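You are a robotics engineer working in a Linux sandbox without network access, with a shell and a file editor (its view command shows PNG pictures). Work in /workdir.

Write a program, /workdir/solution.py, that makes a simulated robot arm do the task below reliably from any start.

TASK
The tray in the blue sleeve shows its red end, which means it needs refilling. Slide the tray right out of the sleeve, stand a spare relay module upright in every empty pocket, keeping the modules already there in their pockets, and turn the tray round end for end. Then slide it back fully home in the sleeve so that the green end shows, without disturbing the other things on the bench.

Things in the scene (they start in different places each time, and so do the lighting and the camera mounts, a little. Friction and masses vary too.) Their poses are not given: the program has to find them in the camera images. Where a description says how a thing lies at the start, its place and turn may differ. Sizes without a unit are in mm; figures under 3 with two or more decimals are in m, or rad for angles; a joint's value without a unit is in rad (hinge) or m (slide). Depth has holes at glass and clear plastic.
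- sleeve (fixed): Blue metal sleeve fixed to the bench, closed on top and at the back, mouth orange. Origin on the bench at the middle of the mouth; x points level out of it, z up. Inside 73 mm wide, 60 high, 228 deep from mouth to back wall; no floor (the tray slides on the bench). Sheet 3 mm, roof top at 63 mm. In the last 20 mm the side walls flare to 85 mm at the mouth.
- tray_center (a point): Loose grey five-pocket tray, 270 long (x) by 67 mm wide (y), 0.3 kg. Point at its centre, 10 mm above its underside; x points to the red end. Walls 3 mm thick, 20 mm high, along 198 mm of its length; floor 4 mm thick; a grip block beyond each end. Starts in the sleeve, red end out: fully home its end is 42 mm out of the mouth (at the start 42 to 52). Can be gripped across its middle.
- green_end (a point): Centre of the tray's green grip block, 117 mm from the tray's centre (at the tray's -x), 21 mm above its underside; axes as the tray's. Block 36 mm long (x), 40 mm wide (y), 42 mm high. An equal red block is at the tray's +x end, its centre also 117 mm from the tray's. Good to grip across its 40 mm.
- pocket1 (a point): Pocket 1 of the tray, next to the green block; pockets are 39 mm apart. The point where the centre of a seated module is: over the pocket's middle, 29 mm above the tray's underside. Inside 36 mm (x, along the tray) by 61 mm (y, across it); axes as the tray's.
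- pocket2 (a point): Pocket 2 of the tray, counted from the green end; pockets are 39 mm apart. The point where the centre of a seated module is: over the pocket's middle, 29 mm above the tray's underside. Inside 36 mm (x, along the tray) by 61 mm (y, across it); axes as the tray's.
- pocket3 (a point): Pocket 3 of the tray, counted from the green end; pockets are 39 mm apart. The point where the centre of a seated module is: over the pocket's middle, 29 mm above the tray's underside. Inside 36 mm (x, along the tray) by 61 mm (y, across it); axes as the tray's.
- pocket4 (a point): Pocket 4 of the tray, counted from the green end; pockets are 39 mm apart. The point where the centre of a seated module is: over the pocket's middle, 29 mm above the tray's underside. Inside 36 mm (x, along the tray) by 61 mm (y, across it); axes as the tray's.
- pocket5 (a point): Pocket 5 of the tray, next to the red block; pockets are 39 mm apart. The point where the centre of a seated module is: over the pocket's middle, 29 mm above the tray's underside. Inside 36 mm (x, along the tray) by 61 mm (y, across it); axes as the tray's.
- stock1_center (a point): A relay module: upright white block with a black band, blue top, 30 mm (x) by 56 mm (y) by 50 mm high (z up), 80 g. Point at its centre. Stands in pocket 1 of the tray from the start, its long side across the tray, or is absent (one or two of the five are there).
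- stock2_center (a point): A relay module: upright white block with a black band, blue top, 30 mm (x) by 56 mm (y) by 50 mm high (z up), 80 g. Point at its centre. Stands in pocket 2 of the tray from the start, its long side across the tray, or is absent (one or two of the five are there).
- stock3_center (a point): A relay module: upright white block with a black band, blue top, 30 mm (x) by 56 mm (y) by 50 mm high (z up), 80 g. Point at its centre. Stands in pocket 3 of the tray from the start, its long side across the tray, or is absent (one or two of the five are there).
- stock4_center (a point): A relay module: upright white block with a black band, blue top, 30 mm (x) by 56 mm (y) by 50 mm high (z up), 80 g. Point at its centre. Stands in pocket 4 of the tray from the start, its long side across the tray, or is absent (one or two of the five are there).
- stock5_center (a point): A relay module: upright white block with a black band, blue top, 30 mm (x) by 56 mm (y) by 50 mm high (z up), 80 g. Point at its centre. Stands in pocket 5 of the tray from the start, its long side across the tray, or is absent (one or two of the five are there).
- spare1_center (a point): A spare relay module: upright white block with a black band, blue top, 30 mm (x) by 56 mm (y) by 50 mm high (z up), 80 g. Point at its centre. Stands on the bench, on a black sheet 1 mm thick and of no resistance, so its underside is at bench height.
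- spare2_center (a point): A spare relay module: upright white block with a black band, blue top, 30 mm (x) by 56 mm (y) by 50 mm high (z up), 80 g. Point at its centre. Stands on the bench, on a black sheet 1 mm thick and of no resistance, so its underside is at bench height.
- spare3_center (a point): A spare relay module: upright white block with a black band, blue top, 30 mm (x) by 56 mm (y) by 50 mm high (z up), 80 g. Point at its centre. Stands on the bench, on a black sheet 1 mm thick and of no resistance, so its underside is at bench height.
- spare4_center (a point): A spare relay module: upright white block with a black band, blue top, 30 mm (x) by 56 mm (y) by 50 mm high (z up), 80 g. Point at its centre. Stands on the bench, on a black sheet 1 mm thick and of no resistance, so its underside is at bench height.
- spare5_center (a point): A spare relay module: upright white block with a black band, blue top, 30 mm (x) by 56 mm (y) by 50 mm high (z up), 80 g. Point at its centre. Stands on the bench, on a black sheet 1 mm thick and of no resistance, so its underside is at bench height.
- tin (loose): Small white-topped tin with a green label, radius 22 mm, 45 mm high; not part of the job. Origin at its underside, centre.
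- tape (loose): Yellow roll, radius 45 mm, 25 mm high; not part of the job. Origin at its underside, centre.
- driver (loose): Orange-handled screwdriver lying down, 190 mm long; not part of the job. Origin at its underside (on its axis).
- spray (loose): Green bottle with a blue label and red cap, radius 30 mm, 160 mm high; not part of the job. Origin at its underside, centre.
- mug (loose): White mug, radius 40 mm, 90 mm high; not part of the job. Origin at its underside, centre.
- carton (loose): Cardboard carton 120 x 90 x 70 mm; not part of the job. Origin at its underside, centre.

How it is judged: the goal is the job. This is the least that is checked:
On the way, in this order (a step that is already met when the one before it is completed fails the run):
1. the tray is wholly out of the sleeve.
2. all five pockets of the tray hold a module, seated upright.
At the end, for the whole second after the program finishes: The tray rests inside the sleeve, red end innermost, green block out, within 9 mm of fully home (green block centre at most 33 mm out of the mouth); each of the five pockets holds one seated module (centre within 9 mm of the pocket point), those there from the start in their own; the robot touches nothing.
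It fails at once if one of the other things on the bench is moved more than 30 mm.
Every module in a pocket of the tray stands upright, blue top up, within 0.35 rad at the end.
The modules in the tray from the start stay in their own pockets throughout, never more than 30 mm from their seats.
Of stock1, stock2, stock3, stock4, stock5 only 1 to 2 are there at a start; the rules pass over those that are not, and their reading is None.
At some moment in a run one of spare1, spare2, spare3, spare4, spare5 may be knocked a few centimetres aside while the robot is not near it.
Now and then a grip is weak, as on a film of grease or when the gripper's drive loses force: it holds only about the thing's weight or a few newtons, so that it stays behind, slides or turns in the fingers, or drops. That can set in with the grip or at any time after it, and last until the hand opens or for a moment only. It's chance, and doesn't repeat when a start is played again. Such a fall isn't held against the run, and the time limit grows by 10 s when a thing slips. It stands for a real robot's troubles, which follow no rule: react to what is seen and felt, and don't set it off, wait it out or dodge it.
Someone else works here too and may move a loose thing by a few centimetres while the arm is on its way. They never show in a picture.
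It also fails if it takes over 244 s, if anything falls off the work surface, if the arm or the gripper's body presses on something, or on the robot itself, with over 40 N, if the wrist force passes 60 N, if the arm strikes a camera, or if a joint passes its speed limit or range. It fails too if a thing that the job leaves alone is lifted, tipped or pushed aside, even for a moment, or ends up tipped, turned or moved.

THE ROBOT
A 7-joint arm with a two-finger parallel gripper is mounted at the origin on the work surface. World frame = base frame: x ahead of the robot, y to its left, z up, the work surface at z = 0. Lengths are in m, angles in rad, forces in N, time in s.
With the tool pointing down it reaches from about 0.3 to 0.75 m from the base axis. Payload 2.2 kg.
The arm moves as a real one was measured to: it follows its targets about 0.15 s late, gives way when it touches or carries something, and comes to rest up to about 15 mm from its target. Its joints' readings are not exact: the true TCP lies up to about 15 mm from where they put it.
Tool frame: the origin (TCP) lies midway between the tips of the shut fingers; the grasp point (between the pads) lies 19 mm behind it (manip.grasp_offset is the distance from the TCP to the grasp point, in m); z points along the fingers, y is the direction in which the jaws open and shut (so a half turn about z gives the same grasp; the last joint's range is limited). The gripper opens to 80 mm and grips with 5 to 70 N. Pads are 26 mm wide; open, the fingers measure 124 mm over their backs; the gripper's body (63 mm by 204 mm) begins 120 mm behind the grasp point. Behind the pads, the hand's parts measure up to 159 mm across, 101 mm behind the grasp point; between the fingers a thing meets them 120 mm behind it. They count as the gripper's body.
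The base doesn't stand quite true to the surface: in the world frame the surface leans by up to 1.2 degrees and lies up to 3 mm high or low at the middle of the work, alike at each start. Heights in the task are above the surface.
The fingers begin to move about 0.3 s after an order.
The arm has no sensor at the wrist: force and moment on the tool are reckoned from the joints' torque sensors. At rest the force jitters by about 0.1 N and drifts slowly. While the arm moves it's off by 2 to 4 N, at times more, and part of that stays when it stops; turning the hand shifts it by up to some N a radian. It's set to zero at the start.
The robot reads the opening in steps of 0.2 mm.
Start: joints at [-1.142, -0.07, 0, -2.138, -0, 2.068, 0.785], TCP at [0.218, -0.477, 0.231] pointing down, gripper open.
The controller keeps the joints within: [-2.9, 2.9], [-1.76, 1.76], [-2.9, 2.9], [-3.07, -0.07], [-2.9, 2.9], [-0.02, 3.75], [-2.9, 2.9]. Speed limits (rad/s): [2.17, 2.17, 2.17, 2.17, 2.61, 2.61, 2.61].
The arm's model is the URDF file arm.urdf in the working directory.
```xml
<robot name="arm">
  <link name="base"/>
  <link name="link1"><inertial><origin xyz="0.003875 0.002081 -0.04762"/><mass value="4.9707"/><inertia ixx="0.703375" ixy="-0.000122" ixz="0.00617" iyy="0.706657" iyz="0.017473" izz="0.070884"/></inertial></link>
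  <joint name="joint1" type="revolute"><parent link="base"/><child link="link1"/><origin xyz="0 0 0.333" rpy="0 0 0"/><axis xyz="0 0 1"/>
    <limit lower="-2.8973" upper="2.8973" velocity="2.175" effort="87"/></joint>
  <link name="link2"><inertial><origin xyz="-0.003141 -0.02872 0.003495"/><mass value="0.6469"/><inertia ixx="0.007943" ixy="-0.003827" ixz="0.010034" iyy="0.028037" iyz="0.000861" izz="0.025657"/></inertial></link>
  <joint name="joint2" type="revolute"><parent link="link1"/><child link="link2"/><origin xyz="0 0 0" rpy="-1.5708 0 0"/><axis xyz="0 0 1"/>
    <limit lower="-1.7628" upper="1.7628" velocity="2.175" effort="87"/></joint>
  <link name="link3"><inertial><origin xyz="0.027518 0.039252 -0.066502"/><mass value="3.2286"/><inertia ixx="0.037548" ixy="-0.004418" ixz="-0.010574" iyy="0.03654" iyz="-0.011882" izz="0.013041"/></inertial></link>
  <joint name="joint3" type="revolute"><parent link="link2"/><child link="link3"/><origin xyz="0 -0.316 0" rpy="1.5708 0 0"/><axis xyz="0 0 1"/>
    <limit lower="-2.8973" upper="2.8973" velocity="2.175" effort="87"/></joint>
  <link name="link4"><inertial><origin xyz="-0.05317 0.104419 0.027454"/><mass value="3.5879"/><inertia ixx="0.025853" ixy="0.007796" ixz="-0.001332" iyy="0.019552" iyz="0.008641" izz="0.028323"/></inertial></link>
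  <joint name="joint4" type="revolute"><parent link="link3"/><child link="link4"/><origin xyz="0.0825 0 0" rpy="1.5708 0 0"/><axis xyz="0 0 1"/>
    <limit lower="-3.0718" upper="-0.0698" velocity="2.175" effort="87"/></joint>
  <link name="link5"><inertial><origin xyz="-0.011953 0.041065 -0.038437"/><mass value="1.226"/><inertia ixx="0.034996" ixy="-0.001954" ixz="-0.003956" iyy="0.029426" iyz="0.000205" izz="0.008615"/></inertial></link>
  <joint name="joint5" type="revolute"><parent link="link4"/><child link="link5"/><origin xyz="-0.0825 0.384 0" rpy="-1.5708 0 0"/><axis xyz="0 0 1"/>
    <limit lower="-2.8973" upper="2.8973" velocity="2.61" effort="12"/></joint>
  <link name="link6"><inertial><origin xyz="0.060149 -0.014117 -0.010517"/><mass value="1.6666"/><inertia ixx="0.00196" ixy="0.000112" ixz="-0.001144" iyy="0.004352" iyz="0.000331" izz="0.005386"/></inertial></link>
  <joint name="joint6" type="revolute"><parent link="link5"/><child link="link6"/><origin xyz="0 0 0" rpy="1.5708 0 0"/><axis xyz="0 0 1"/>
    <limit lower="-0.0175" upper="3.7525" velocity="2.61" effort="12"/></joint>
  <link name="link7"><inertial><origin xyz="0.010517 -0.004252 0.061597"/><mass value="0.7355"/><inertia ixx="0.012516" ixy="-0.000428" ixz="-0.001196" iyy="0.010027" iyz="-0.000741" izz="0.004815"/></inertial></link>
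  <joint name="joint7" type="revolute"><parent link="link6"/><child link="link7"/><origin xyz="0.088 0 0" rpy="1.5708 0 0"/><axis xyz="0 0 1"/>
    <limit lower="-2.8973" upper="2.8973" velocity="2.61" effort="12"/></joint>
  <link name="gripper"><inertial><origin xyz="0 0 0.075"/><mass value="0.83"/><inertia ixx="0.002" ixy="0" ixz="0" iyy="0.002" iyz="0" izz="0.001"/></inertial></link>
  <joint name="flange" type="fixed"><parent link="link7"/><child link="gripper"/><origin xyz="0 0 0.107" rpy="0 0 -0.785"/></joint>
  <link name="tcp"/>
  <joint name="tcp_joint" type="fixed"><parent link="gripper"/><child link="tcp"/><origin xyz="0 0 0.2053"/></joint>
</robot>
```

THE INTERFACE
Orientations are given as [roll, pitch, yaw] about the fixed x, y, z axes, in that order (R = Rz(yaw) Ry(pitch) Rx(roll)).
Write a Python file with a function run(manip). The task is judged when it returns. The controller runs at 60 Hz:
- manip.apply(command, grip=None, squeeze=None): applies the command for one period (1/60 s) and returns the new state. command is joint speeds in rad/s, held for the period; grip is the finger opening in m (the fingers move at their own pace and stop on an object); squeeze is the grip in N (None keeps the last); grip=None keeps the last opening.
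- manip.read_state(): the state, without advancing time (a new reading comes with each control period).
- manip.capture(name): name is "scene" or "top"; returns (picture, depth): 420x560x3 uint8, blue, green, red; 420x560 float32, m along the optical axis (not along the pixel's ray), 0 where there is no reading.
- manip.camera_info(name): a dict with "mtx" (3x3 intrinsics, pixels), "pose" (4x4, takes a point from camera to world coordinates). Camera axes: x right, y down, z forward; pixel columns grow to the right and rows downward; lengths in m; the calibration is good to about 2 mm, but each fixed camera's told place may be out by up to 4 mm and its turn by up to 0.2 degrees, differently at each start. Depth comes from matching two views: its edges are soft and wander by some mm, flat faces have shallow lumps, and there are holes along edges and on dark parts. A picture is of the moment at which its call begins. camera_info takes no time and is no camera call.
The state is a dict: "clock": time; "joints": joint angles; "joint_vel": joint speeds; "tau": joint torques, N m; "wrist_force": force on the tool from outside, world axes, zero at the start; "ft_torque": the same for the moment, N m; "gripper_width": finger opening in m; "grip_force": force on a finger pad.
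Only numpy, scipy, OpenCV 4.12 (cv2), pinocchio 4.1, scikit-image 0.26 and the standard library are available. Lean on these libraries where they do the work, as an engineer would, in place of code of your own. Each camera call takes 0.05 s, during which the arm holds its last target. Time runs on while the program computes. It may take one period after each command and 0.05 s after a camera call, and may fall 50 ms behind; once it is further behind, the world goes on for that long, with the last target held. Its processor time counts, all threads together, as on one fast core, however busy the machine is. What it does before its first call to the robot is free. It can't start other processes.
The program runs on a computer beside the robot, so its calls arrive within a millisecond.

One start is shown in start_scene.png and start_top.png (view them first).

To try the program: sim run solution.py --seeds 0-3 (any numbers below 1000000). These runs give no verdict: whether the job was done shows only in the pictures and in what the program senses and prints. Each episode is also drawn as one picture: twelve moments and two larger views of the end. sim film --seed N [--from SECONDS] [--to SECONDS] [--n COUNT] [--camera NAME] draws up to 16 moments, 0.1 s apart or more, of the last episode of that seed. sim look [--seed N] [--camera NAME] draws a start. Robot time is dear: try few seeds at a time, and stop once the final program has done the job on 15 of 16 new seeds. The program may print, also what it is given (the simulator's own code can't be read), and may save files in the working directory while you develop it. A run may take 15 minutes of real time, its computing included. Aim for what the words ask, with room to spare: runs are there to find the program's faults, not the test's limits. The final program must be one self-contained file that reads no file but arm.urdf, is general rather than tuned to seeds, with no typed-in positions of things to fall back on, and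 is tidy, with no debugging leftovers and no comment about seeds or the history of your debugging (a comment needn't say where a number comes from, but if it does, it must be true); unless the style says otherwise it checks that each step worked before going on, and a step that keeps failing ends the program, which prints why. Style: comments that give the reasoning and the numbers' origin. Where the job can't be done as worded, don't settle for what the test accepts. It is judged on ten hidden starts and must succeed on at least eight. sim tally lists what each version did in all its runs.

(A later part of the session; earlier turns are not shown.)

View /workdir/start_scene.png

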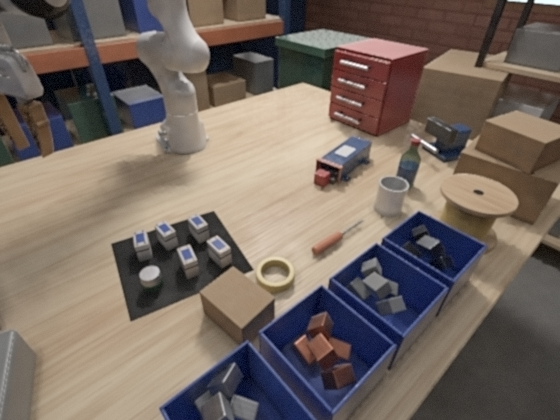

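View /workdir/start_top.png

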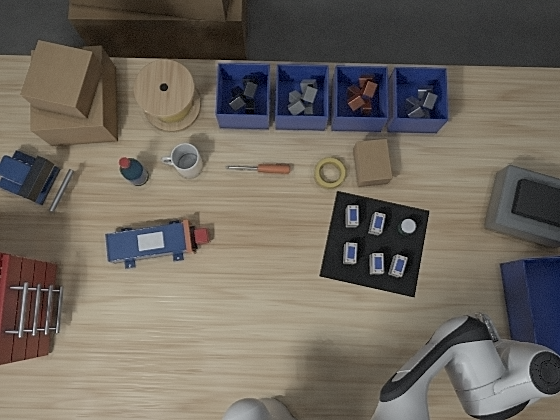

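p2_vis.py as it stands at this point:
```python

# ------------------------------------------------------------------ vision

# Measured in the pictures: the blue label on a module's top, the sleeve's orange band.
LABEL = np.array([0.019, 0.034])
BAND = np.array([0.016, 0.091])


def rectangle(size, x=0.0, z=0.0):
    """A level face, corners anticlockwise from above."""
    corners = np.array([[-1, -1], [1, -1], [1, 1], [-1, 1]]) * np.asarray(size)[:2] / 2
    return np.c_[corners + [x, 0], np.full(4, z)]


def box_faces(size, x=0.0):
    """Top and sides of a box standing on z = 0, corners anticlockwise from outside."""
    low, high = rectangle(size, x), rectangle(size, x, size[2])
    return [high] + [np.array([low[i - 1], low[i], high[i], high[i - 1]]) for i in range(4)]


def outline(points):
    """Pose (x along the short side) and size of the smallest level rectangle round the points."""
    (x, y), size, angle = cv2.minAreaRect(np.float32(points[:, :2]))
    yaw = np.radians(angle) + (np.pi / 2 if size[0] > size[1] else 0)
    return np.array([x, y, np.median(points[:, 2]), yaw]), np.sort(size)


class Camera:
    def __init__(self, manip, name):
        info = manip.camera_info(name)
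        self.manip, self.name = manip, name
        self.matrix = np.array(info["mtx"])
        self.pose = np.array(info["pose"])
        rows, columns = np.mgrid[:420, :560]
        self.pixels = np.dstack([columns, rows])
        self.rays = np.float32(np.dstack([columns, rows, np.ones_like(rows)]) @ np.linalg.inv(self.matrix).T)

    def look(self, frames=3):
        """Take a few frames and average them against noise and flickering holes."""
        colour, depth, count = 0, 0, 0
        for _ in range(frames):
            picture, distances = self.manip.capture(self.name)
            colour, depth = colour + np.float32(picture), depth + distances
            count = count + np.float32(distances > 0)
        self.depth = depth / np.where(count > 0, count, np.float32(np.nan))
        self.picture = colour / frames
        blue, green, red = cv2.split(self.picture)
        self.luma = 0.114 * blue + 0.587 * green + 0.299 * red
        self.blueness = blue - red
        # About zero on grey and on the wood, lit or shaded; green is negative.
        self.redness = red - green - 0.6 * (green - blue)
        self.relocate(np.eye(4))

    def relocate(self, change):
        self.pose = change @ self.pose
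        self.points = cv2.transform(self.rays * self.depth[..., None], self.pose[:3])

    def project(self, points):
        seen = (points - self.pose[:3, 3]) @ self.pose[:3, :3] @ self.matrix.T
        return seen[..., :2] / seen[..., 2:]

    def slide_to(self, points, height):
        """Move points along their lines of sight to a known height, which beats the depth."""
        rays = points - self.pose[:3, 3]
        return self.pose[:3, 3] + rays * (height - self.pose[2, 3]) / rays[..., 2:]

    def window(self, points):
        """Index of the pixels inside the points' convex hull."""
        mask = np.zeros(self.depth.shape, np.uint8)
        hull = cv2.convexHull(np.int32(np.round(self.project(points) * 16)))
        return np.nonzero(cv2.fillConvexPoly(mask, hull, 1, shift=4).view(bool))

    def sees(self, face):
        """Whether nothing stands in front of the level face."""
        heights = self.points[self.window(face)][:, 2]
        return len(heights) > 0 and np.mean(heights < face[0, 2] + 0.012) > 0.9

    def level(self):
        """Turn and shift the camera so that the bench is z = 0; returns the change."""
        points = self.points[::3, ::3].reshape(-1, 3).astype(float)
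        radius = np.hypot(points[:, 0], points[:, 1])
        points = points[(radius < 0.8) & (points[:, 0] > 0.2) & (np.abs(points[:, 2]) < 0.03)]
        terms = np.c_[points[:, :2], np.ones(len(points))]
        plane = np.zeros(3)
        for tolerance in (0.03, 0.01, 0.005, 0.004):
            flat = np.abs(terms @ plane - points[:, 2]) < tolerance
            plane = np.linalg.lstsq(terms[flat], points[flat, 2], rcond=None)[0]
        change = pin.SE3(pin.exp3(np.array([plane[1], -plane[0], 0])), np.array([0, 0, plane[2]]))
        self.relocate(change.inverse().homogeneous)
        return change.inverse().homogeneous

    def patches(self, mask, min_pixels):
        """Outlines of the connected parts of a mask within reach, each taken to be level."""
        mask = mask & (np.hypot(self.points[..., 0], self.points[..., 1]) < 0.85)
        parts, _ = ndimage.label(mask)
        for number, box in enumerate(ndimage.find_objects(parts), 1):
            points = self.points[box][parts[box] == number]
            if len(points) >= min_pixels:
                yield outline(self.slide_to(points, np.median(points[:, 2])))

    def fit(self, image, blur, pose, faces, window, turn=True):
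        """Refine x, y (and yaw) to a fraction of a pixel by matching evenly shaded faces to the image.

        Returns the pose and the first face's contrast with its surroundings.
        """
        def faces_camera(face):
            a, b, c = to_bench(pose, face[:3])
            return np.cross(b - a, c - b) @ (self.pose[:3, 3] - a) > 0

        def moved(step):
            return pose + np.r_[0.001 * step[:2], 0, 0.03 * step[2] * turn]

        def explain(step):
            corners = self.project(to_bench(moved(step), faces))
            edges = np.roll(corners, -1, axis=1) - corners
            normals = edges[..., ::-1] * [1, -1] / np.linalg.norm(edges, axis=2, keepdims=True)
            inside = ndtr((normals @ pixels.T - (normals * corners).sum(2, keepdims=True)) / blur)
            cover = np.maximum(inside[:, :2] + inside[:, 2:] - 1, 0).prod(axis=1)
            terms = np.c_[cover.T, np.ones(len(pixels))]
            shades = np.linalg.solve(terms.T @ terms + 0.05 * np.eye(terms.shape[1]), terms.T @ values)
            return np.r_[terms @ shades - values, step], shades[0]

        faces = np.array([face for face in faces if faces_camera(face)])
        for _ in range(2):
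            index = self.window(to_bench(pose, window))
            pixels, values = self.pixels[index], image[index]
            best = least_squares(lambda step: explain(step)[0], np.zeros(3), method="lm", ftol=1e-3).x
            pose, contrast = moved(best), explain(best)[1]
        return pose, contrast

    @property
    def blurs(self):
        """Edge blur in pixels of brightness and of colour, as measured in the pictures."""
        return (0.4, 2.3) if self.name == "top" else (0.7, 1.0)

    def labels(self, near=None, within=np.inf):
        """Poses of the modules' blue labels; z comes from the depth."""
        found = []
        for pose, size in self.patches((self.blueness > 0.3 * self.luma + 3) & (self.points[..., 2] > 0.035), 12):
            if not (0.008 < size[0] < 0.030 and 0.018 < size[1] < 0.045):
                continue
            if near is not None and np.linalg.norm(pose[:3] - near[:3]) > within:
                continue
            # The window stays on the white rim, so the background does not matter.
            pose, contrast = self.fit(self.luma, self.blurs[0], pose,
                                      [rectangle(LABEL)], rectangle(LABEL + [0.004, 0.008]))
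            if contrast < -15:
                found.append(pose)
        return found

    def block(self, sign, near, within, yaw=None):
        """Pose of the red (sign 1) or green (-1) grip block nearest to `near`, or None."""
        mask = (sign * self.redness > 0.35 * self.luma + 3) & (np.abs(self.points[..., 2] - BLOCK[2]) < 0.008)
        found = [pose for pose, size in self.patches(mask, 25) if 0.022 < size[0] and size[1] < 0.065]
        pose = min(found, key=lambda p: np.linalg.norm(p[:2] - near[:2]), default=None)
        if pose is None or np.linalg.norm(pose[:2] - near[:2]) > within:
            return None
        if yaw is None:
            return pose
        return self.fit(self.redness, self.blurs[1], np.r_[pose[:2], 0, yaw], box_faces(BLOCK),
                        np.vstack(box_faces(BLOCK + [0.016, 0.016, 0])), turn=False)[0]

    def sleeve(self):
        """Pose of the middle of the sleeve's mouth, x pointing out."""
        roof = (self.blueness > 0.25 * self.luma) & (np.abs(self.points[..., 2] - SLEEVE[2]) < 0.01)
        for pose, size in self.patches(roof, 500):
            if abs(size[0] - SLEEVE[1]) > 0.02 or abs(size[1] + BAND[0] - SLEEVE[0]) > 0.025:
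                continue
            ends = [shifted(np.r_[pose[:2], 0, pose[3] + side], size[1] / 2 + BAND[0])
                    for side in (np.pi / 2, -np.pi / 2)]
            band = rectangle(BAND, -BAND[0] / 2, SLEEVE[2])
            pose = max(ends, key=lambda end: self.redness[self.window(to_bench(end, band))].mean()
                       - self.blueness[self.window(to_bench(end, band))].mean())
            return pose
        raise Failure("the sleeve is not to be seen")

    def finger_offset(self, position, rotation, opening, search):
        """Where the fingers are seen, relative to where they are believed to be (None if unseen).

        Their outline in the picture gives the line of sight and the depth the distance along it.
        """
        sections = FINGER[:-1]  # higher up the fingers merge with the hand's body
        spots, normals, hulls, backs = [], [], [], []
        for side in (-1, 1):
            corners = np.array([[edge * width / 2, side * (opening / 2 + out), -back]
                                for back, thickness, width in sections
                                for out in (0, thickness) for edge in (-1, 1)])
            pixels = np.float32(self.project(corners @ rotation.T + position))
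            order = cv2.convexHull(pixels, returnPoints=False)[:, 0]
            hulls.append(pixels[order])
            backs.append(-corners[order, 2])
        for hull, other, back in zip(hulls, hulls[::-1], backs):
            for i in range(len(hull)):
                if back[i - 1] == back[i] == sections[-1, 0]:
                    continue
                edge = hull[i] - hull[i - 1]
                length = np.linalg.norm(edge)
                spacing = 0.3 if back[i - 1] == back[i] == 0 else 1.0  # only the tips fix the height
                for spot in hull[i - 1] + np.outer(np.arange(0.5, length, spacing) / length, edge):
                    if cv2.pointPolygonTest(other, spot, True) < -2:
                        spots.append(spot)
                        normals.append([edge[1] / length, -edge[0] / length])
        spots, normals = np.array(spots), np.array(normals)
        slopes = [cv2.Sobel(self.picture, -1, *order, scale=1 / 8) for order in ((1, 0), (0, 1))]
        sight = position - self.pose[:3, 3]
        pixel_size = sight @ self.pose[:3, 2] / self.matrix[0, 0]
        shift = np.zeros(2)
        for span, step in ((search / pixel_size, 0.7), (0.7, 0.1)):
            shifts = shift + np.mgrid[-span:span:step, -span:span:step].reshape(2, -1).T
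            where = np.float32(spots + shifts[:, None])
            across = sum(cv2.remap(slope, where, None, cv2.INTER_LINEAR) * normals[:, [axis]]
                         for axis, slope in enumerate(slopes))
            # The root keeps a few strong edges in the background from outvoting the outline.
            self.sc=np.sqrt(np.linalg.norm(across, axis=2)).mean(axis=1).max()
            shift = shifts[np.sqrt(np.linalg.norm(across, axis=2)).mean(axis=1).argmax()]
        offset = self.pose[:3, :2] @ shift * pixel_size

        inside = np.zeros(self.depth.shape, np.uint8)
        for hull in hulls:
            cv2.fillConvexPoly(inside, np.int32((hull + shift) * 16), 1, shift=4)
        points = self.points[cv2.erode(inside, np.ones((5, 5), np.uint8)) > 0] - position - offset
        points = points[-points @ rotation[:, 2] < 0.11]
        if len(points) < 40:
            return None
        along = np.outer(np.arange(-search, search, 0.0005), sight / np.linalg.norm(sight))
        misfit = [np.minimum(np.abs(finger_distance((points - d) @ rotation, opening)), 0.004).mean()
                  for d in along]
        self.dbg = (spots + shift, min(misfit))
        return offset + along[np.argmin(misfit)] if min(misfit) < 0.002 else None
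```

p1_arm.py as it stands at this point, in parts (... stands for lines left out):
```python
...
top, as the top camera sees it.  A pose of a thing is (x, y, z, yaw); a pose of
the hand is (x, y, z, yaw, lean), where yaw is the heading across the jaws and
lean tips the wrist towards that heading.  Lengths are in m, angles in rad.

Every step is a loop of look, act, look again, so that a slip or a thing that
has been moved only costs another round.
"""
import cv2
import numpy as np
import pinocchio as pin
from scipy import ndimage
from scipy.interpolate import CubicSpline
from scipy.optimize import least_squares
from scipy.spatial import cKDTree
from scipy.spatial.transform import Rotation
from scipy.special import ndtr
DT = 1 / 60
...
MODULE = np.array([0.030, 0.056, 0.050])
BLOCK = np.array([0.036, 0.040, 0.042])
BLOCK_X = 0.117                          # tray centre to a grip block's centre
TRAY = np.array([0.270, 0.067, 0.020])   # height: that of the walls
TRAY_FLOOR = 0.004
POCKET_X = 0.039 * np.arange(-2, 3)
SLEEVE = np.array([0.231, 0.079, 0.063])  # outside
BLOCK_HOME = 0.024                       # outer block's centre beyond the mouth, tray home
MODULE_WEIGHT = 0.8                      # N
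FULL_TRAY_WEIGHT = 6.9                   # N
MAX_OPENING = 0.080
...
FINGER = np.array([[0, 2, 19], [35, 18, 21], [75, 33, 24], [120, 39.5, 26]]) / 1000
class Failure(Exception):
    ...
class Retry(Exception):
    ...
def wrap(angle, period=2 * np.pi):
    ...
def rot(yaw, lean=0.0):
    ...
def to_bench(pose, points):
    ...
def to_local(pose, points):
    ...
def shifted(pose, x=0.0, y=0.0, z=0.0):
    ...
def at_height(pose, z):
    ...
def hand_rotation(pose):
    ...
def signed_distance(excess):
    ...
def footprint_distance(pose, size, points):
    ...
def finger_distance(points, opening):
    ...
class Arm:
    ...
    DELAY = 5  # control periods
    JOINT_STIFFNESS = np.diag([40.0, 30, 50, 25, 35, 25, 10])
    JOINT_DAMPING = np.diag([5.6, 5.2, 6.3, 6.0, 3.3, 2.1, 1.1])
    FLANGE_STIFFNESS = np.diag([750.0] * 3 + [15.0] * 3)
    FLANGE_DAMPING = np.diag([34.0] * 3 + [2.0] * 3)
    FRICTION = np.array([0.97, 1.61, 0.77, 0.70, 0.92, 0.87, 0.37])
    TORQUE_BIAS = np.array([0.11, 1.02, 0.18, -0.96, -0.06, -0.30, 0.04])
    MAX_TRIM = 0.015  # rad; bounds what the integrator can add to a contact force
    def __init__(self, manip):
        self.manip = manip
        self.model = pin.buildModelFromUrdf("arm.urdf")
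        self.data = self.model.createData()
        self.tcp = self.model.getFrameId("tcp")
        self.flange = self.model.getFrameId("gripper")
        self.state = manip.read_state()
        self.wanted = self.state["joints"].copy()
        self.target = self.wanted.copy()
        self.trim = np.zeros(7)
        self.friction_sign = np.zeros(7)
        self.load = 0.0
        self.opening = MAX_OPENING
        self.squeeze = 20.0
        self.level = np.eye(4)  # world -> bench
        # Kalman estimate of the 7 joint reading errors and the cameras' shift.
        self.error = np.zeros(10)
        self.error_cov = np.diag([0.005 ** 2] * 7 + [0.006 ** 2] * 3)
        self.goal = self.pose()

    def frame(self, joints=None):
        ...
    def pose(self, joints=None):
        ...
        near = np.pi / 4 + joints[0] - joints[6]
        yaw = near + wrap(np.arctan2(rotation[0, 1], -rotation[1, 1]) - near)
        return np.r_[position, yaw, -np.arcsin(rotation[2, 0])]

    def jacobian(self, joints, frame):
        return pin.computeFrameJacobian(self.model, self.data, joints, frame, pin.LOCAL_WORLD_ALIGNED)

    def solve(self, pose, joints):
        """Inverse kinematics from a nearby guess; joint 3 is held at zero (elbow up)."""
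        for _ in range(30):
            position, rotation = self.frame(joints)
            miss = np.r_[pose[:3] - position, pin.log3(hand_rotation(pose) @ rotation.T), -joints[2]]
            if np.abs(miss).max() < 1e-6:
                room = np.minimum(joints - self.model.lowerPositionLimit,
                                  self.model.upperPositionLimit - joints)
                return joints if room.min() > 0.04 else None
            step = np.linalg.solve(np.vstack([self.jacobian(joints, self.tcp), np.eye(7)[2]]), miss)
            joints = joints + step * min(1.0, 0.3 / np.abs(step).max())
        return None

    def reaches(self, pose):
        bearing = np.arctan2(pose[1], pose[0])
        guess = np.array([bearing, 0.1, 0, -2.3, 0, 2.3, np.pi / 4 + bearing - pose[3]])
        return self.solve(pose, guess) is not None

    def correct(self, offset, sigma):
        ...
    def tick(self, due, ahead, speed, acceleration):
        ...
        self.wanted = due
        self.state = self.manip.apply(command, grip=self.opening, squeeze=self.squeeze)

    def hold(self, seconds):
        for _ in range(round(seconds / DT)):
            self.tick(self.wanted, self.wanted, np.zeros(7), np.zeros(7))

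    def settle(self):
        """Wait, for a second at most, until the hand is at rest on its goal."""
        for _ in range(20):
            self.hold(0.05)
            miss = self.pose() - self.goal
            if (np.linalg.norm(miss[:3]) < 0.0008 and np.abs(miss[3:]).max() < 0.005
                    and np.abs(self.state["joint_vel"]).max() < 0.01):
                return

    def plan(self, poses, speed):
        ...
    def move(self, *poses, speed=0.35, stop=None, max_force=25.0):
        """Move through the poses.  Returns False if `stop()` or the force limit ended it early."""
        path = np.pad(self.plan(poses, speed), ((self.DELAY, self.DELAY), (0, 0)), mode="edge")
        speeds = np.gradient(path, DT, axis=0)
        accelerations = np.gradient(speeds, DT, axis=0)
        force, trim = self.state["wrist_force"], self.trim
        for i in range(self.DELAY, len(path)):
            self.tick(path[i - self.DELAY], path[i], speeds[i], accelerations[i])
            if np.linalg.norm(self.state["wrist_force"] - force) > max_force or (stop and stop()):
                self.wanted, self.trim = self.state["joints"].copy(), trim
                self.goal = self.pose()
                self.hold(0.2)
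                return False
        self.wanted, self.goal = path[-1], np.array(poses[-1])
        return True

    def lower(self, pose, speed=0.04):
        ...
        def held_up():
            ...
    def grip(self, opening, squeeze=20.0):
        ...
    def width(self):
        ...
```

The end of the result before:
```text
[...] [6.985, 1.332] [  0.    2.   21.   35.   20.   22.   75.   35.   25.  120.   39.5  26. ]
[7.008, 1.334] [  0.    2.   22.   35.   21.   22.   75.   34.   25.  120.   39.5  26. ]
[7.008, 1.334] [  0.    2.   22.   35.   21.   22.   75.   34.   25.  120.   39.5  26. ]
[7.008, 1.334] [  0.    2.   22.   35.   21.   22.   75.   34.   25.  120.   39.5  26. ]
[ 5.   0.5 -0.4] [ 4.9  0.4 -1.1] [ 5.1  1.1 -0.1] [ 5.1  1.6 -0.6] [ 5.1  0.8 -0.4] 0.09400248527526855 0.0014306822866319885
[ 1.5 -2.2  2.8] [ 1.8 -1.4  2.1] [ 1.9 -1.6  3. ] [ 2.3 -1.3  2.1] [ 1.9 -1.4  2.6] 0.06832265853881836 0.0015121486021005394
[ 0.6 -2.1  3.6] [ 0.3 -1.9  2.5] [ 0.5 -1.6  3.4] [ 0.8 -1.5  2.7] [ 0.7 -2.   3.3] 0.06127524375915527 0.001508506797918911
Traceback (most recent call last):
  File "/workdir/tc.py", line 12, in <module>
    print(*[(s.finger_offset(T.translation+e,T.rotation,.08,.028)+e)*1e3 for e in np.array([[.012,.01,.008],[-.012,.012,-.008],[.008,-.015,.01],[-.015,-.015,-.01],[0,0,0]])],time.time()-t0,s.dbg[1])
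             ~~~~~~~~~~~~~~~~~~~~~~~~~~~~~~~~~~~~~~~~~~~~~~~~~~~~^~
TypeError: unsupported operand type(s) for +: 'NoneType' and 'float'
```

```bash
cd /workdir; sed -i 's/^FINGER = .*/FINGER = np.array([[0, 2, 22], [35, 20, 23], [75, 34, 25], [120, 39.5, 26]]) \/ 1000/' p1_arm.py
python3 - <<'E'
s=open('p2_vis.py').read()
s=s.replace("            self.sc=np.sqrt(np.linalg.norm(across, axis=2)).mean(axis=1).max()\n","").replace("        self.dbg = (spots + shift, min(misfit))\n","")
s=s.replace("np.ones((5, 5), np.uint8)","np.ones((3, 3), np.uint8)").replace("min(misfit) < 0.002 ","min(misfit) < 0.0028 ")
s=s.replace("the blue label on a module's top, the sleeve's orange band.","the blue label on a module's top, and on the\n# sleeve's roof the orange band at the mouth and the white plate behind it.").replace("BAND = np.array([0.016, 0.091])","BAND = np.array([0.015, 0.091])\nPLATE, PLATE_X = np.array([0.070, 0.046]), -0.111")
a=s.index("    def sees(");b=s.index("    def level(")
s=s[:a]+'''    def heights(self, face):
        """Heights read where the face should be."""
        heights = self.points[self.window(face)][:, 2]
        return heights[np.isfinite(heights)]

    def memorise(self):
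        """Note where the loose things stand, for gone()."""
        x, y, z = cv2.split(self.points)
        self.memory = self.points, np.where((z > 0.018) & (z < 0.1) & (np.hypot(x, y) > 0.25)
                                            & (np.hypot(x, y) < 0.8), z, np.nan)

    def gone(self):
        """Memorised points that the camera now looks through.  The arm in front adds none."""
        points, heights = self.memory
        return points[ndimage.binary_erosion(self.points[..., 2] < heights - 0.015, np.ones((2, 2)))]

'''+s[b:]
a=s.index("    def patches(");b=s.index("    def finger_offset(")
mid=s[a:s.index("    @property\n    def blurs")]
s=s[:a]+'''
class TopCamera(Camera):
    """Finds the things, by colour and height.  Everything else is referred to this camera."""
    LUMA_BLUR, COLOUR_BLUR = 0.4, 2.3  # pixels: its brightness edges are sharp, its colour edges soft

    def look(self, frames=3):
        super().look(frames)
        blue, green, red = cv2.split(self.picture)
        self.luma = 0.114 * blue + 0.587 * green + 0.299 * red
        self.blueness = blue - red
        # About zero on grey and on the wood, lit or shaded; green is negative.
        self.redness = red - green - 0.6 * (green - blue)

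'''+mid.replace("< 0.85","< 0.8")+'''    def labels(self, near=None, within=np.inf):
        """Poses of the modules' blue labels; z comes from the depth."""
        found = []
        mask = (self.blueness > np.minimum(0.3 * self.luma + 3, 28)) & (self.points[..., 2] > 0.035)
        for pose, size in self.patches(mask, 25):
            if not (0.008 < size[0] < 0.032 and 0.018 < size[1] < 0.048):
                continue
            if near is not None and np.linalg.norm(pose[:3] - near[:3]) > within:
                continue
            # The window stays on the white rim, so the background does not matter.
            pose, contrast = self.fit(self.luma, self.LUMA_BLUR, pose,
                                      [rectangle(LABEL)], rectangle(LABEL + [0.004, 0.008]))
            if contrast < -15:
                found.append(pose)
        return found

    def blocks(self, sign):
        """Rough centres of patches like the red (sign 1) or green (sign -1) grip block."""
        mask = ((sign * self.redness > np.minimum(0.35 * self.luma + 3, 35))
                & (np.abs(self.points[..., 2] - BLOCK[2]) < 0.008))
        return [self.slide_to(pose[:3], BLOCK[2]) for pose, size in self.patches(mask, 50)
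                if 0.02 < size[0] and size[1] < 0.06]

    def fit_block(self, centre, yaw):
        return self.fit(self.redness, self.COLOUR_BLUR, np.r_[centre[:2], 0, yaw], box_faces(BLOCK),
                        np.vstack(box_faces(BLOCK + [0.016, 0.016, 0])), turn=False)[0]

    def tray(self, sleeve):
        """Pose of the tray's underside, x towards the red end."""
        def heading(red, green):
            return np.arctan2(red[1] - green[1], red[0] - green[0])

        reds, greens = self.blocks(1), self.blocks(-1)
        for pair in itertools.product(reds, greens):
            if abs(np.linalg.norm(pair[0] - pair[1]) - 2 * BLOCK_X) < 0.012:
                red, green = (self.fit_block(centre, heading(*pair)) for centre in pair)
                return np.r_[(red[:3] + green[:3]) / 2, heading(red, green)]
        # With one end hidden under the roof, the sleeve gives the direction.
        for centres, turn in ((reds, 0), (greens, np.pi)):
            for centre in centres:
                out, aside, _ = to_local(sleeve, centre)
                if 0 < out < TRAY[0] and abs(aside) < 0.01 + 0.3 * out:
                    slant = np.arctan2(aside, out) if out > BLOCK_X else 0.0
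                    return shifted(self.fit_block(centre, sleeve[3] + slant), -BLOCK_X) + [0, 0, 0, turn]
        raise Retry("the tray is not to be seen")

    def sleeve(self):
        """Pose of the middle of the sleeve's mouth, x pointing out."""
        def blueness_at_mouth(pose):
            return self.blueness[self.window(to_bench(pose, rectangle(BAND, -BAND[0] / 2, SLEEVE[2])))].mean()

        roof = (self.blueness > 15) & (np.abs(self.points[..., 2] - SLEEVE[2]) < 0.01)
        for pose, size in self.patches(roof, 500, reach=0.9):
            if abs(size[0] - SLEEVE[1]) < 0.02 and abs(size[1] + BAND[0] - SLEEVE[0]) < 0.025:
                ends = [shifted(np.r_[pose[:2], 0, wrap(pose[3] + side)], (SLEEVE[0] + BAND[0]) / 2)
                        for side in (np.pi / 2, -np.pi / 2)]
                return self.fit(self.luma, self.LUMA_BLUR, min(ends, key=blueness_at_mouth),
                                [rectangle(PLATE, PLATE_X, SLEEVE[2])],
                                rectangle(PLATE + 0.016, PLATE_X, SLEEVE[2]))[0]
        raise Failure("the sleeve is not to be seen")

    def standing(self):
        """Points of everything that stands on the bench; the parked arm is higher up."""
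        x, y, z = cv2.split(self.points)
        raised = (cv2.medianBlur(np.nan_to_num(z), 3) > 0.007) & (z < 0.19)  # the lumps stay lower
        return self.points[raised & (np.hypot(x, y) < 0.9)].astype(float)


class SceneCamera(Camera):
    """Sees under the arm.  Glare can wash out its colours, so only shapes are used."""

    def register(self, boxes):
        """Slide and turn the levelled camera until it sees the (pose, size) boxes where they are."""
        def change(step):
            return pin.SE3(rot(step[2]), np.r_[step[:2], 0]).homogeneous

        def distances(step):
            moved = change(step)
            return np.concatenate([footprint_distance(pose, size, side @ moved[:3, :3].T + moved[:3, 3])
                                   for (pose, size), side in zip(boxes, sides)])

        upright = self.points[np.abs(self.points[..., 2] - 0.027) < 0.013]
        sides = [upright[np.abs(footprint_distance(pose, size, upright)) < 0.012] for pose, size in boxes]
        step = np.zeros(3)
        for scale in (0.004, 0.001):
            step = least_squares(distances, step, loss="cauchy", f_scale=scale, x_scale=0.01).x
        self.relocate(change(step))

'''+s[b:]
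a=s.index("        blue, green, red = cv2.split(self.picture)");b=s.index("        self.relocate(np.eye(4))")
s=s[:a]+s[b:]
open('p2_vis.py','w').write(s)
s=open('p1_arm.py').read().replace("import cv2\n","import itertools\n\nimport cv2\n");open('p1_arm.py','w').write(s)
E
cat > p3_job.py <<'E'

# --------------------------------------------------------------------- job

# Modules are held with the hand leaning, so that the top camera sees the held label past
# the wrist.  With this lean and depth the fingers stay within the width of one pocket.
LEAN = 0.42
MODULE_GRIP_DEPTH = 0.022
BLOCK_GRIP_Z = 0.018   # tips; keeps the gripper's body about as high as the bottle
TRAY_GRIP_Z = 0.004    # tips; the walls are only 20 mm high
TRAY_LIFT = 0.006      # just clear of the bench, so that a slip spills nothing
TRAVEL_Z = 0.115       # tips; a held module clears the sleeve and the carton
OUT_GAP = 0.030        # between the mouth and the drawn tray
MARGIN = 0.018         # wanted between the moving tray and anything else
MAX_SETBACKS = 6       # per step
TIME_LIMIT = 240.0


class Job:
    def __init__(self, manip):
        self.top, self.scene = TopCamera(manip, "top"), SceneCamera(manip, "scene")
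        self.arm = Arm(manip)
        self.top.look(5)
        self.scene.look(5)
        self.arm.level = self.top.level()
        self.scene.level()
        self.park = self.arm.goal = self.arm.pose()
        self.sleeve = self.top.sleeve()
        self.survey()
        self.scene.register([(spare, MODULE) for spare in self.spares]
                            + [(shifted(self.sleeve, -SLEEVE[0] / 2), SLEEVE),
                               (shifted(self.tray, BLOCK_X), BLOCK)])
        self.finger_search = 0.03  # the readings' and the cameras' errors together

    # Looking

    def survey(self):
        """Take the arm out of the picture and find everything."""
        arm = self.arm
        if np.linalg.norm(arm.goal[:3] - self.park[:3]) > 0.05:
            rest = np.r_[self.park[:3], np.clip(arm.goal[3], self.park[3] - 1.8, self.park[3] + 3.2), 0]
            if not arm.move(at_height(arm.goal, max(arm.goal[2], TRAVEL_Z + 0.02)), rest):
                raise Retry("the arm met something on its way out")
        for camera in (self.top, self.scene):
            camera.look()
            camera.memorise()
        self.tray = self.top.tray(self.sleeve)
        self.points = self.top.standing()
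        self.obstacles = self.points[footprint_distance(self.tray, TRAY, self.points) > 0.009]
        self.spares, self.empty = [], list(POCKET_X)
        for label in self.top.labels():
            if footprint_distance(self.tray, TRAY, label[:3]) > 0.01:
                if abs(label[2] - MODULE[2]) < 0.006:
                    self.spares.append(np.r_[self.top.slide_to(label[:3], MODULE[2])[:2], 0, label[3]])
            elif abs(wrap(label[3] - self.tray[3], np.pi)) < 0.2:
                seat = to_local(self.tray, label[:3]) - [0, 0, TRAY_FLOOR + MODULE[2]]
                self.empty = [x for x in self.empty if np.abs(seat - [x, 0, 0]).max() > 0.006]

    def check_unmoved(self, taken=None):
        """Look, and start the attempt afresh if anything but `taken` has moved since the survey."""
        for camera in (self.scene, self.top):
            camera.look(2)
            gone = camera.gone()
            if taken is not None:
                gone = gone[np.linalg.norm(gone[:, :2] - taken[:2], axis=1) > 0.06]
            if len(gone) > 25:
                raise Retry("something has been moved")

    def tray_in_sleeve(self):
        """The tray's centre and heading in the sleeve's frame."""
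        return np.r_[to_local(self.sleeve, self.tray[:3]), wrap(self.tray[3] - self.sleeve[3])]

    # Gripping

    def hand_yaw(self, pose, lean=0.0):
        """Of the equal grasps, the one heading most to the left.

        A leaning hand then tips away from the scene camera and takes the forearm's
        bulge out of the top camera's way, and the last joint is well inside its range.
        """
        nearest = np.pi / 2 + wrap(pose[3] - np.pi / 2, np.pi)
        for yaw in (nearest, nearest - np.pi):
            if self.arm.reaches(np.r_[pose[:3], yaw, lean]):
                return yaw
        raise Retry(f"no grasp within reach at {np.round(pose[:2], 2)}")

    def travel(self, pose, **options):
        """Up, across and down to the pose."""
        arm = self.arm
        via = [at_height(p, TRAVEL_Z + 0.005) for p in (arm.goal, pose) if p[2] < TRAVEL_Z - 0.01]
        if not arm.move(*via, pose, **options):
            raise Retry("the hand met something or lost its load on the way")
        arm.settle()

    def grasp(self, pose, top, width, opening, squeeze):
        """Stop above height `top`, see where the fingers truly are, go down to the pose and grip."""
        arm = self.arm
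        arm.opening = opening
        hover = at_height(pose, top + 0.025)
        self.travel(hover)
        self.check_unmoved()
        offset = self.scene.finger_offset(*arm.frame(), arm.width, self.finger_search)
        if offset is not None:
            arm.correct(offset, [0.001, 0.001, 0.0015])
            self.finger_search = 0.015
            arm.move(hover)
            self.check_unmoved()
        elif not arm.error.any():
            raise Retry("the fingers are not to be seen")
        if not arm.lower(pose, speed=0.06) and arm.pose()[2] > pose[2] + 0.005:
            raise Retry("the fingers came down on something")
        arm.settle()
        held = arm.grip(0.0, squeeze)
        if abs(held - width) > 0.005:
            raise Retry(f"gripped {1000 * held:.0f} mm instead of {1000 * width:.0f} mm")
        self.held_width = held

    def slipped(self):
        return abs(self.arm.width - self.held_width) > 0.003

    def release(self):
        """Open just clear of the thing, so that the fingers' backs keep off its neighbours."""
        self.arm.load = 0.0
        self.arm.grip(min(max(self.arm.width, self.held_width) + 0.014, MAX_OPENING))

    # Modules

    def module_grasp(self, module):
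        """Hand pose for a module whose underside is at the given pose."""
        tips = shifted(module, z=MODULE[2] - MODULE_GRIP_DEPTH)
        return shifted(np.r_[tips[:3], self.hand_yaw(tips, LEAN), LEAN], -MODULE_GRIP_DEPTH / 2 * np.tan(LEAN))

    def finger_room(self, module, opening):
        """Least distance from the open fingers round a module to anything else."""
        pose = self.module_grasp(module)
        apart = footprint_distance(module, MODULE, self.points)
        others = self.points[(apart > 0.008) & (apart < 0.1)]
        return finger_distance((others - pose[:3]) @ hand_rotation(pose), opening).min(initial=0.1)

    def pick(self, spare):
        """Grip a spare; returns where its underside is relative to the hand."""
        opening = np.clip(0.066 + self.finger_room(spare, 0.066) - 0.005, 0.064, 0.076)
        self.grasp(self.module_grasp(spare), MODULE[2], MODULE[1], opening, squeeze=30.0)
        self.arm.load = MODULE_WEIGHT
        return to_local(self.arm.pose(), spare[:3])

    def free_spot(self, near):
        """The nearest place to stand a module, away from other things and from the tray's lane."""
        spots = np.mgrid[0.1:0.7:0.01, -0.45:0.45:0.01, 0:1].reshape(3, -1).T
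        radius = np.linalg.norm(spots, axis=1)
        spots = spots[(radius > 0.37) & (radius < 0.65) & (spots[:, 0] > 0.28)
                      & (cKDTree(self.points[:, :2]).query(spots[:, :2])[0] > 0.07)
                      & (to_local(self.sleeve, spots)[:, 0] > 0.05)
                      & (footprint_distance(shifted(self.sleeve, TRAY[0] / 2 + OUT_GAP), TRAY, spots) > 0.07)]
        if not len(spots):
            raise Failure("there is no free place on the bench to stand a module")
        return np.r_[spots[np.linalg.norm(spots[:, :2] - near[:2], axis=1).argmin()], self.sleeve[3]]

    def set_down(self, pose):
        """Carry the held module to where the hand pose stands it on the bench, and let go."""
        self.travel(shifted(pose, z=0.025), stop=self.slipped)
        self.arm.lower(shifted(pose, z=-0.004))
        self.release()

    def centre_over(self, pocket, height, in_hand, taken):
        """Steer the held module to `height` over the pocket by its label; returns its offset as seen."""
        arm = self.arm
        for _ in range(4):
            arm.settle()
            self.check_unmoved(taken)
            hand = arm.pose()
            labels = self.top.labels(to_bench(hand, in_hand + [0, 0, MODULE[2]]), within=0.025)
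            if self.slipped() or not labels:
                raise Retry("the module is not where it was gripped")
            label = labels[0]
            if abs(label[2] - MODULE[2] - hand[2] - in_hand[2]) < 0.005:  # else it has slid
                label[:3] = self.top.slide_to(label[:3], hand[2] + in_hand[2] + MODULE[2])
            in_hand = to_local(hand, label[:3]) - [0, 0, MODULE[2]]
            goal = shifted(np.r_[pocket[:2], height, arm.goal[3:]], *-in_hand)
            if np.linalg.norm(goal[:2] - hand[:2]) < 0.001 and abs(goal[2] - hand[2]) < 0.004:
                break
            if np.linalg.norm(goal[:2] - hand[:2]) > 0.002:
                arm.move(at_height(goal, arm.goal[2]))
            if not arm.lower(goal, speed=0.06):
                raise Retry("the module caught on its neighbour")
        return in_hand

    def seat(self, spare, pocket):
        """Bring a spare into a pocket."""
        arm = self.arm
        over = at_height(self.module_grasp(pocket), TRAVEL_Z)
        in_hand = self.pick(spare)
        picked_at = arm.goal
        try:
            self.travel(over, speed=0.25, stop=self.slipped)
            in_hand = self.centre_over(pocket, TRAY[2] + 0.008, in_hand, spare)
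            arm.lower(at_height(arm.goal, TRAY_FLOOR - 0.003 - in_hand[2]), speed=0.025)
            if arm.pose()[2] + in_hand[2] > (TRAY_FLOOR + TRAY[2]) / 2:
                raise Retry("the module caught on the pocket's wall")
        except Retry:
            if not self.slipped():
                self.set_down(picked_at)
            raise
        self.release()

    # The tray's way

    def lane(self, swing):
        """Tray poses (x outwards) with its body just out of the mouth, and right out, swung about its inner block."""
        inner_block = shifted(self.sleeve, OUT_GAP + BLOCK[0] / 2) + [0, 0, 0, swing]
        return [shifted(self.sleeve, TRAY[0] / 2 - BLOCK[0]), shifted(inner_block, BLOCK_X)]

    def sweep(self, poses, points):
        """Least distance from each point to the tray as it moves through the poses."""
        steps = [pose for a, b in zip(poses, poses[1:]) for pose in np.linspace(a, b, 6)]
        return np.min([footprint_distance(pose, TRAY, points) for pose in steps], axis=0)

    def open_lane(self):
        """The straightest clear way out of the sleeve, or None after moving a spare out of it."""
        local = to_local(self.sleeve, self.obstacles)
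        points = self.obstacles[(local[:, 0] > 0.015) & (local[:, 0] < 0.4) & (np.abs(local[:, 1]) < 0.22)]
        options = []
        for swing in sorted(np.linspace(-0.4, 0.4, 9), key=abs):
            lane = self.lane(swing)
            grip = shifted(lane[1], BLOCK_X, z=BLOCK_GRIP_Z)
            if self.arm.reaches(np.r_[grip[:3], wrap(grip[3] + np.pi), 0]):
                options.append((min(self.sweep(lane, points).min(initial=1), MARGIN), lane))
        if not options:
            raise Failure("the way out of the sleeve is beyond the arm's reach")
        room, lane = max(options, key=lambda option: option[0])
        if room < MARGIN:
            blocking = points[self.sweep(lane, points) < MARGIN]
            for spare in self.spares:
                if footprint_distance(spare, MODULE, blocking).min() < 0.008:
                    spot = self.free_spot(spare)
                    self.pick(spare)
                    self.set_down(self.module_grasp(spot))
                    return None
        if room < 0:
            raise Failure("something that must not be moved stands in the tray's way")
        return lane

    def turning_place(self, goal):
        """Where the tray can turn on the spot, with the least carrying to there and on to `goal`."""
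        spots = np.mgrid[-0.2:0.2:0.01, -0.2:0.2:0.01, 0:1].reshape(3, -1).T + self.tray[:3]
        spots = spots[np.abs(np.linalg.norm(spots, axis=1) - 0.5) < 0.18]
        room = cKDTree(self.obstacles[:, :2]).query(spots[:, :2])[0] - np.hypot(*TRAY[:2]) / 2
        detour = np.linalg.norm(spots - self.tray[:3], axis=1) + np.linalg.norm(spots - goal[:3], axis=1)
        points = self.obstacles[np.linalg.norm(self.obstacles - self.tray[:3], axis=1) < 0.4]
        for i in np.argsort(detour - 30 * np.minimum(room, MARGIN))[:30]:
            legs = [self.tray, np.r_[spots[i], self.tray[3]]], [goal, np.r_[spots[i], goal[3]]]
            if room[i] > 0.004 and all(self.sweep(leg, points).min() > 0.004 for leg in legs):
                return spots[i]
        raise Retry("there is no room to turn the tray")

    # The steps.  Each returns True when the last survey shows it done, and otherwise works on it.

    def pull_out(self):
        corners = to_local(self.sleeve, to_bench(self.tray, rectangle(TRAY)))
        if corners[:, 0].min() > OUT_GAP / 3:
            return True
        lane = self.open_lane()
        if lane is None:
            return False
        arm = self.arm
        grip_x = BLOCK_X + 0.003  # a little away from the mouth
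        grip = shifted(self.tray, grip_x, z=BLOCK_GRIP_Z)
        yaw = self.hand_yaw(grip)
        self.grasp(np.r_[grip[:3], yaw, 0], SLEEVE[2], BLOCK[1], opening=0.064, squeeze=50.0)
        ahead = lane[1:] if to_local(lane[0], self.tray[:3])[0] > -0.01 else lane
        path = [np.r_[to_bench(pose, [grip_x, 0, BLOCK_GRIP_Z + 0.001]), yaw + wrap(pose[3] - yaw, np.pi), 0]
                for pose in ahead]
        if not arm.move(*path, speed=0.08, stop=self.slipped):
            raise Retry("the tray slipped or stuck")
        self.release()
        return False

    def fill(self):
        if not self.empty:
            return True
        if not self.spares:
            raise Retry("no upright spare is left")
        # Those nearest the tray go first, which makes room for turning it; cramped ones go last.
        middle = shifted(self.sleeve, TRAY[0] / 2 + OUT_GAP)
        spare = min(self.spares, key=lambda s: np.linalg.norm(s[:2] - middle[:2])
                    + 30 * max(0.006 - self.finger_room(s, 0.066), 0))
        self.seat(spare, shifted(self.tray, self.empty[0], z=TRAY_FLOOR))
        return False

    def turn(self):
        out, aside, _, heading = self.tray_in_sleeve()
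        if abs(wrap(heading - np.pi)) < 0.1 and abs(aside) < 0.01 and out < TRAY[0] / 2 - BLOCK[0]:
            return True
        lane = self.open_lane()
        if lane is None:
            return False
        arm, tray = self.arm, self.tray
        # The fingers are still well short of the mouth when the body is in the narrow part.
        entry = [lane[1], lane[0], shifted(self.sleeve, 0.05)]
        angle = wrap(entry[0][3] + np.pi - tray[3])
        place = self.turning_place(entry[0]) if abs(angle) > 0.15 else tray[:3]
        yaw, part = self.choose_turn(place, angle, entry)
        self.grasp(np.r_[tray[:2], TRAY_GRIP_Z, yaw, 0], TRAY_FLOOR + MODULE[2], TRAY[1],
                   MAX_OPENING, squeeze=60.0)
        low = arm.pose()[2]
        arm.load = FULL_TRAY_WEIGHT
        arm.move(at_height(arm.goal, low + TRAY_LIFT))
        arm.settle()

        def dropped():
            # Relieved of the weight, the arm springs up.
            return self.slipped() or arm.frame()[0][2] > low + TRAY_LIFT + 0.004

        complete = abs(wrap(part - angle)) < 0.01
        stops = [np.r_[place[:2], yaw], np.r_[place[:2], yaw + part]]
        for x, y, heading in stops + [np.r_[entry[0][:2], yaw + part]] * int(complete):
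            if not arm.move(np.r_[x, y, low + TRAY_LIFT, heading, 0], speed=0.08, stop=dropped):
                raise Retry("the tray slipped or met something")
            self.check_tray_in_hand()
        arm.load = 0.0
        arm.move(at_height(arm.goal, low))
        if complete:
            path = [np.r_[pose[:2], low, yaw + part + wrap(pose[3] - entry[0][3]), 0] for pose in entry[1:]]
            if not arm.move(*path, speed=0.04, stop=self.slipped, max_force=18.0):
                raise Retry("the tray slipped or caught at the mouth")
        self.release()
        return False

    def choose_turn(self, place, angle, entry):
        """Hand yaw for gripping the tray's middle, and as much of the turn as the last joint allows."""
        def reaches(position, yaw):
            return self.arm.reaches(np.r_[position[:2], TRAY_GRIP_Z, yaw, 0])

        yaws = sorted(wrap(self.tray[3], np.pi) + np.pi * np.arange(-1, 2), key=lambda yaw: abs(yaw - np.pi / 2))
        ways = [angle] if abs(angle) < np.pi / 2 else [angle, angle - np.sign(angle) * 2 * np.pi]
        for part, yaw in itertools.product(ways, yaws):
            if (reaches(self.tray, yaw) and reaches(place, yaw) and reaches(place, yaw + part)
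                    and all(reaches(pose, yaw + part + wrap(pose[3] - entry[0][3])) for pose in entry)):
                return yaw, part
        for yaw in yaws:
            if reaches(self.tray, yaw) and reaches(place, yaw) and reaches(place, yaw + angle / 2):
                return yaw, angle / 2
        raise Retry("the tray's middle is out of reach")

    def check_tray_in_hand(self):
        """The tray could slide lengthwise unfelt; then the bench shows where a block should be."""
        self.scene.look(2)
        hand = at_height(self.arm.pose(), TRAY_LIFT)
        for x in (-BLOCK_X, BLOCK_X):
            heights = self.scene.heights(to_bench(hand, rectangle(BLOCK / 2, x, BLOCK[2] - 0.005)))
            if np.sum(heights < TRAY[2]) > 0.3 * len(heights):
                raise Retry("the tray has slid in the fingers")

    def push_home(self):
        arm = self.arm
        if self.tray_in_sleeve()[0] + BLOCK_X < BLOCK_HOME + 0.004:
            return True
        grip = shifted(self.tray, -BLOCK_X - 0.003, z=BLOCK_GRIP_Z)
        yaw = self.hand_yaw(grip)
        self.grasp(np.r_[grip[:3], yaw, 0], SLEEVE[2], BLOCK[1], opening=0.064, squeeze=50.0)
        home = np.r_[to_bench(self.sleeve, [BLOCK_HOME + 0.003, 0, BLOCK_GRIP_Z]),
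                     yaw + wrap(self.sleeve[3] - yaw, np.pi), 0]
        outward = np.r_[rot(self.sleeve[3])[:, 0], 0, 0]
        # Aiming a little past home presses the tray on the back wall with a few newtons.
        arm.move(home - 0.005 * outward, speed=0.04, stop=self.slipped, max_force=20.0)
        arm.hold(0.2)
        arm.relax()
        self.release()
        return False

    def repeat(self, step, rounds):
        """Work at a step that should take `rounds` rounds until a survey shows it done."""
        reason = "it did not take effect"
        for _ in range(rounds + MAX_SETBACKS):
            try:
                if not self.surveyed:
                    self.survey()
                self.surveyed = step()
                if self.surveyed:
                    return
            except Retry as setback:
                reason, self.surveyed = str(setback), False
                print(f"{self.arm.state['clock']:.0f} s, {step.__name__}: {reason}; looking again")
                self.let_go()
            if self.arm.state["clock"] > TIME_LIMIT:
                raise Failure(f"time ran out during {step.__name__}")
        raise Failure(f"{step.__name__} keeps failing: {reason}")

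    def let_go(self):
        if self.arm.opening == 0:
            self.arm.relax()
            self.release()

    def do(self):
        self.surveyed, self.held_width = True, 0.0
        self.repeat(self.pull_out, 3)
        self.repeat(self.fill, 5)
        self.repeat(self.turn, 3)
        self.repeat(self.push_home, 2)


def run(manip):
    try:
        Job(manip).do()
        print("Done: the tray is full and home, green end out.")
    except (Failure, Retry) as reason:
        print(f"Stopped: {reason}")
E
python3 - <<'E'
s=open('p1_arm.py').read()
s=s.replace('''                self.wanted, self.trim = self.state["joints"].copy(), trim
                self.goal = self.pose()
                self.hold(0.2)
''','''                self.relax()
''').replace('force, trim = self.state["wrist_force"], self.trim','force = self.state["wrist_force"]')
s=s.replace('''    def settle(self):''','''    def relax(self):
        """Stop where the hand is and stop pressing."""
        self.wanted, self.trim = self.state["joints"].copy(), np.zeros(7)
        self.friction_sign = np.zeros(7)
        self.goal = self.pose()
        self.hold(0.2)

    def settle(self):''')
s=s.replace('''            if np.linalg.norm(self.state["wrist_force"] - force) > max''','''            # Turning the hand shifts the reading by some N a radian, so the zero follows the turn.
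            force = force + (self.state["wrist_force"] - force) * min(1.0, 3 * DT * abs(speeds[i, 6]))
            if np.linalg.norm(self.state["wrist_force"] - force) > max''')
s=s.replace("def solve(self, pose, joints):","def solve(self, pose, joints, margin=0.02):").replace("room.min() > 0.04","room.min() > margin").replace("self.solve(pose, guess)","self.solve(pose, guess, margin=0.06)")
open('p1_arm.py','w').write(s)
E
cat > p4_dev.py <<'E'


# ---- dev instrumentation
np.set_printoptions(linewidth=220,suppress=True,precision=1)
_J={}
def _f(x):
    if isinstance(x,np.ndarray):return str(x*1e3)
    if isinstance(x,(list,tuple)):return '('+' '.join(map(_f,x))+')'
    if isinstance(x,float):return '%.1f'%(x*1e3)
    return str(x)
def _t(cls,name,extra=None,args=True):
    o=getattr(cls,name)
    def w(self,*a,**k):
        if cls is Job:_J['j']=self
        r=o(self,*a,**k);j=_J['j']
        e=extra(j) if extra else ''
        if e is not None:print('%.1f'%j.arm.state['clock'],name,_f(a) if args else '','->',_f(r),e)
        return r
    w.__name__=name;setattr(cls,name,w)
def _save(j):
    if SAVE:
        _J['n']=_J.get('n',0)+1
        np.savez('data/r_%.4f_%03d.npz'%(j.arm.manip.camera_info('top')['pose'][0][3],_J['n']),q=j.arm.state['joints'],t=j.arm.state['clock'],hand=j.arm.pose(),w=j.arm.width,sleeve=j.sleeve,
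            **{c.name+k:v for c in (j.top,j.scene) for k,v in (('_rgb',c.picture.astype('u1')),('_d',c.depth),('_K',c.matrix),('_T',c.pose))})
def _sv(j):
    _save(j)
    L=[to_local(j.tray,l[:3]) for l in j.top.labels() if footprint_distance(j.tray,TRAY,l[:3])<.01]
    return '#%d tray %s empty %s spares %d seats %s'%(_J.get('n',0),_f(j.tray_in_sleeve()),len(j.empty),len(j.spares),_f([np.r_[wrap(l[0],.039),l[1],l[2]-.054] for l in sorted(L,key=lambda l:l[0])]))
_t(Job,'survey',_sv);_t(Job,'check_unmoved',_save)
_t(SceneCamera,'finger_offset',args=False)
_t(Job,'pick',args=False,extra=lambda j:_f(j.arm.width));_t(Job,'centre_over',args=False)
_t(Job,'choose_turn',args=False)
_t(Job,'release',lambda j:_f(j.arm.pose()))
_om=Arm.move
def _mv(s,*a,**k):
    r=_om(s,*a,**k)
    if not r:print('%.1f'%s.state['clock'],'  move stopped, short by',_f(s.pose()-a[-1]),s.state['wrist_force'],_f(s.width),s.state['grip_force'])
    return r
Arm.move=_mv
_ot=Arm.tick
def _tk(s,*a):
    _ot(s,*a);g=s.state['grip_force']
    if s.opening==0 and _J.get('g',0)>s.squeeze*.6>=g:print('%.1f'%s.state['clock'],'  grip force fell',g,_f(s.width))
    _J['g']=g
Arm.tick=_tk
E
cat > mk.sh <<'E'
cat p1_arm.py p2_vis.py p3_job.py > solution.py; (cat solution.py p4_dev.py; echo "SAVE=${1:-0}") > dev.py
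E
sh mk.sh 1; time sim run dev.py --seeds 0
```

```text
seed 0: stopped at 0.50 s: the program stopped with an error, or used up its computing time (0.5 s)
  peaks (forces smoothed over 0.04 s; joint_speed as a share of its limit): {'wrist_N': 0.05, 'joint_speed': 0.0}
  printed:
    Traceback (most recent call last):
      File "/workdir/dev.py", line 982, in run
        Job(manip).do()
        ~~~^^^^^^^
      File "/workdir/dev.py", line 606, in __init__
        self.sleeve = self.top.sleeve()
                      ~~~~~~~~~~~~~~~^^
      File "/workdir/dev.py", line 492, in sleeve
        for pose, size in self.patches(roof, 500, reach=0.9):
                          ~~~~~~~~~~~~^^^^^^^^^^^^^^^^^^^^^^
    TypeError: TopCamera.patches() got an unexpected keyword argument 'reach'
1 run

real	0m2.430s
user	0m0.018s
sys	0m0.004s
```

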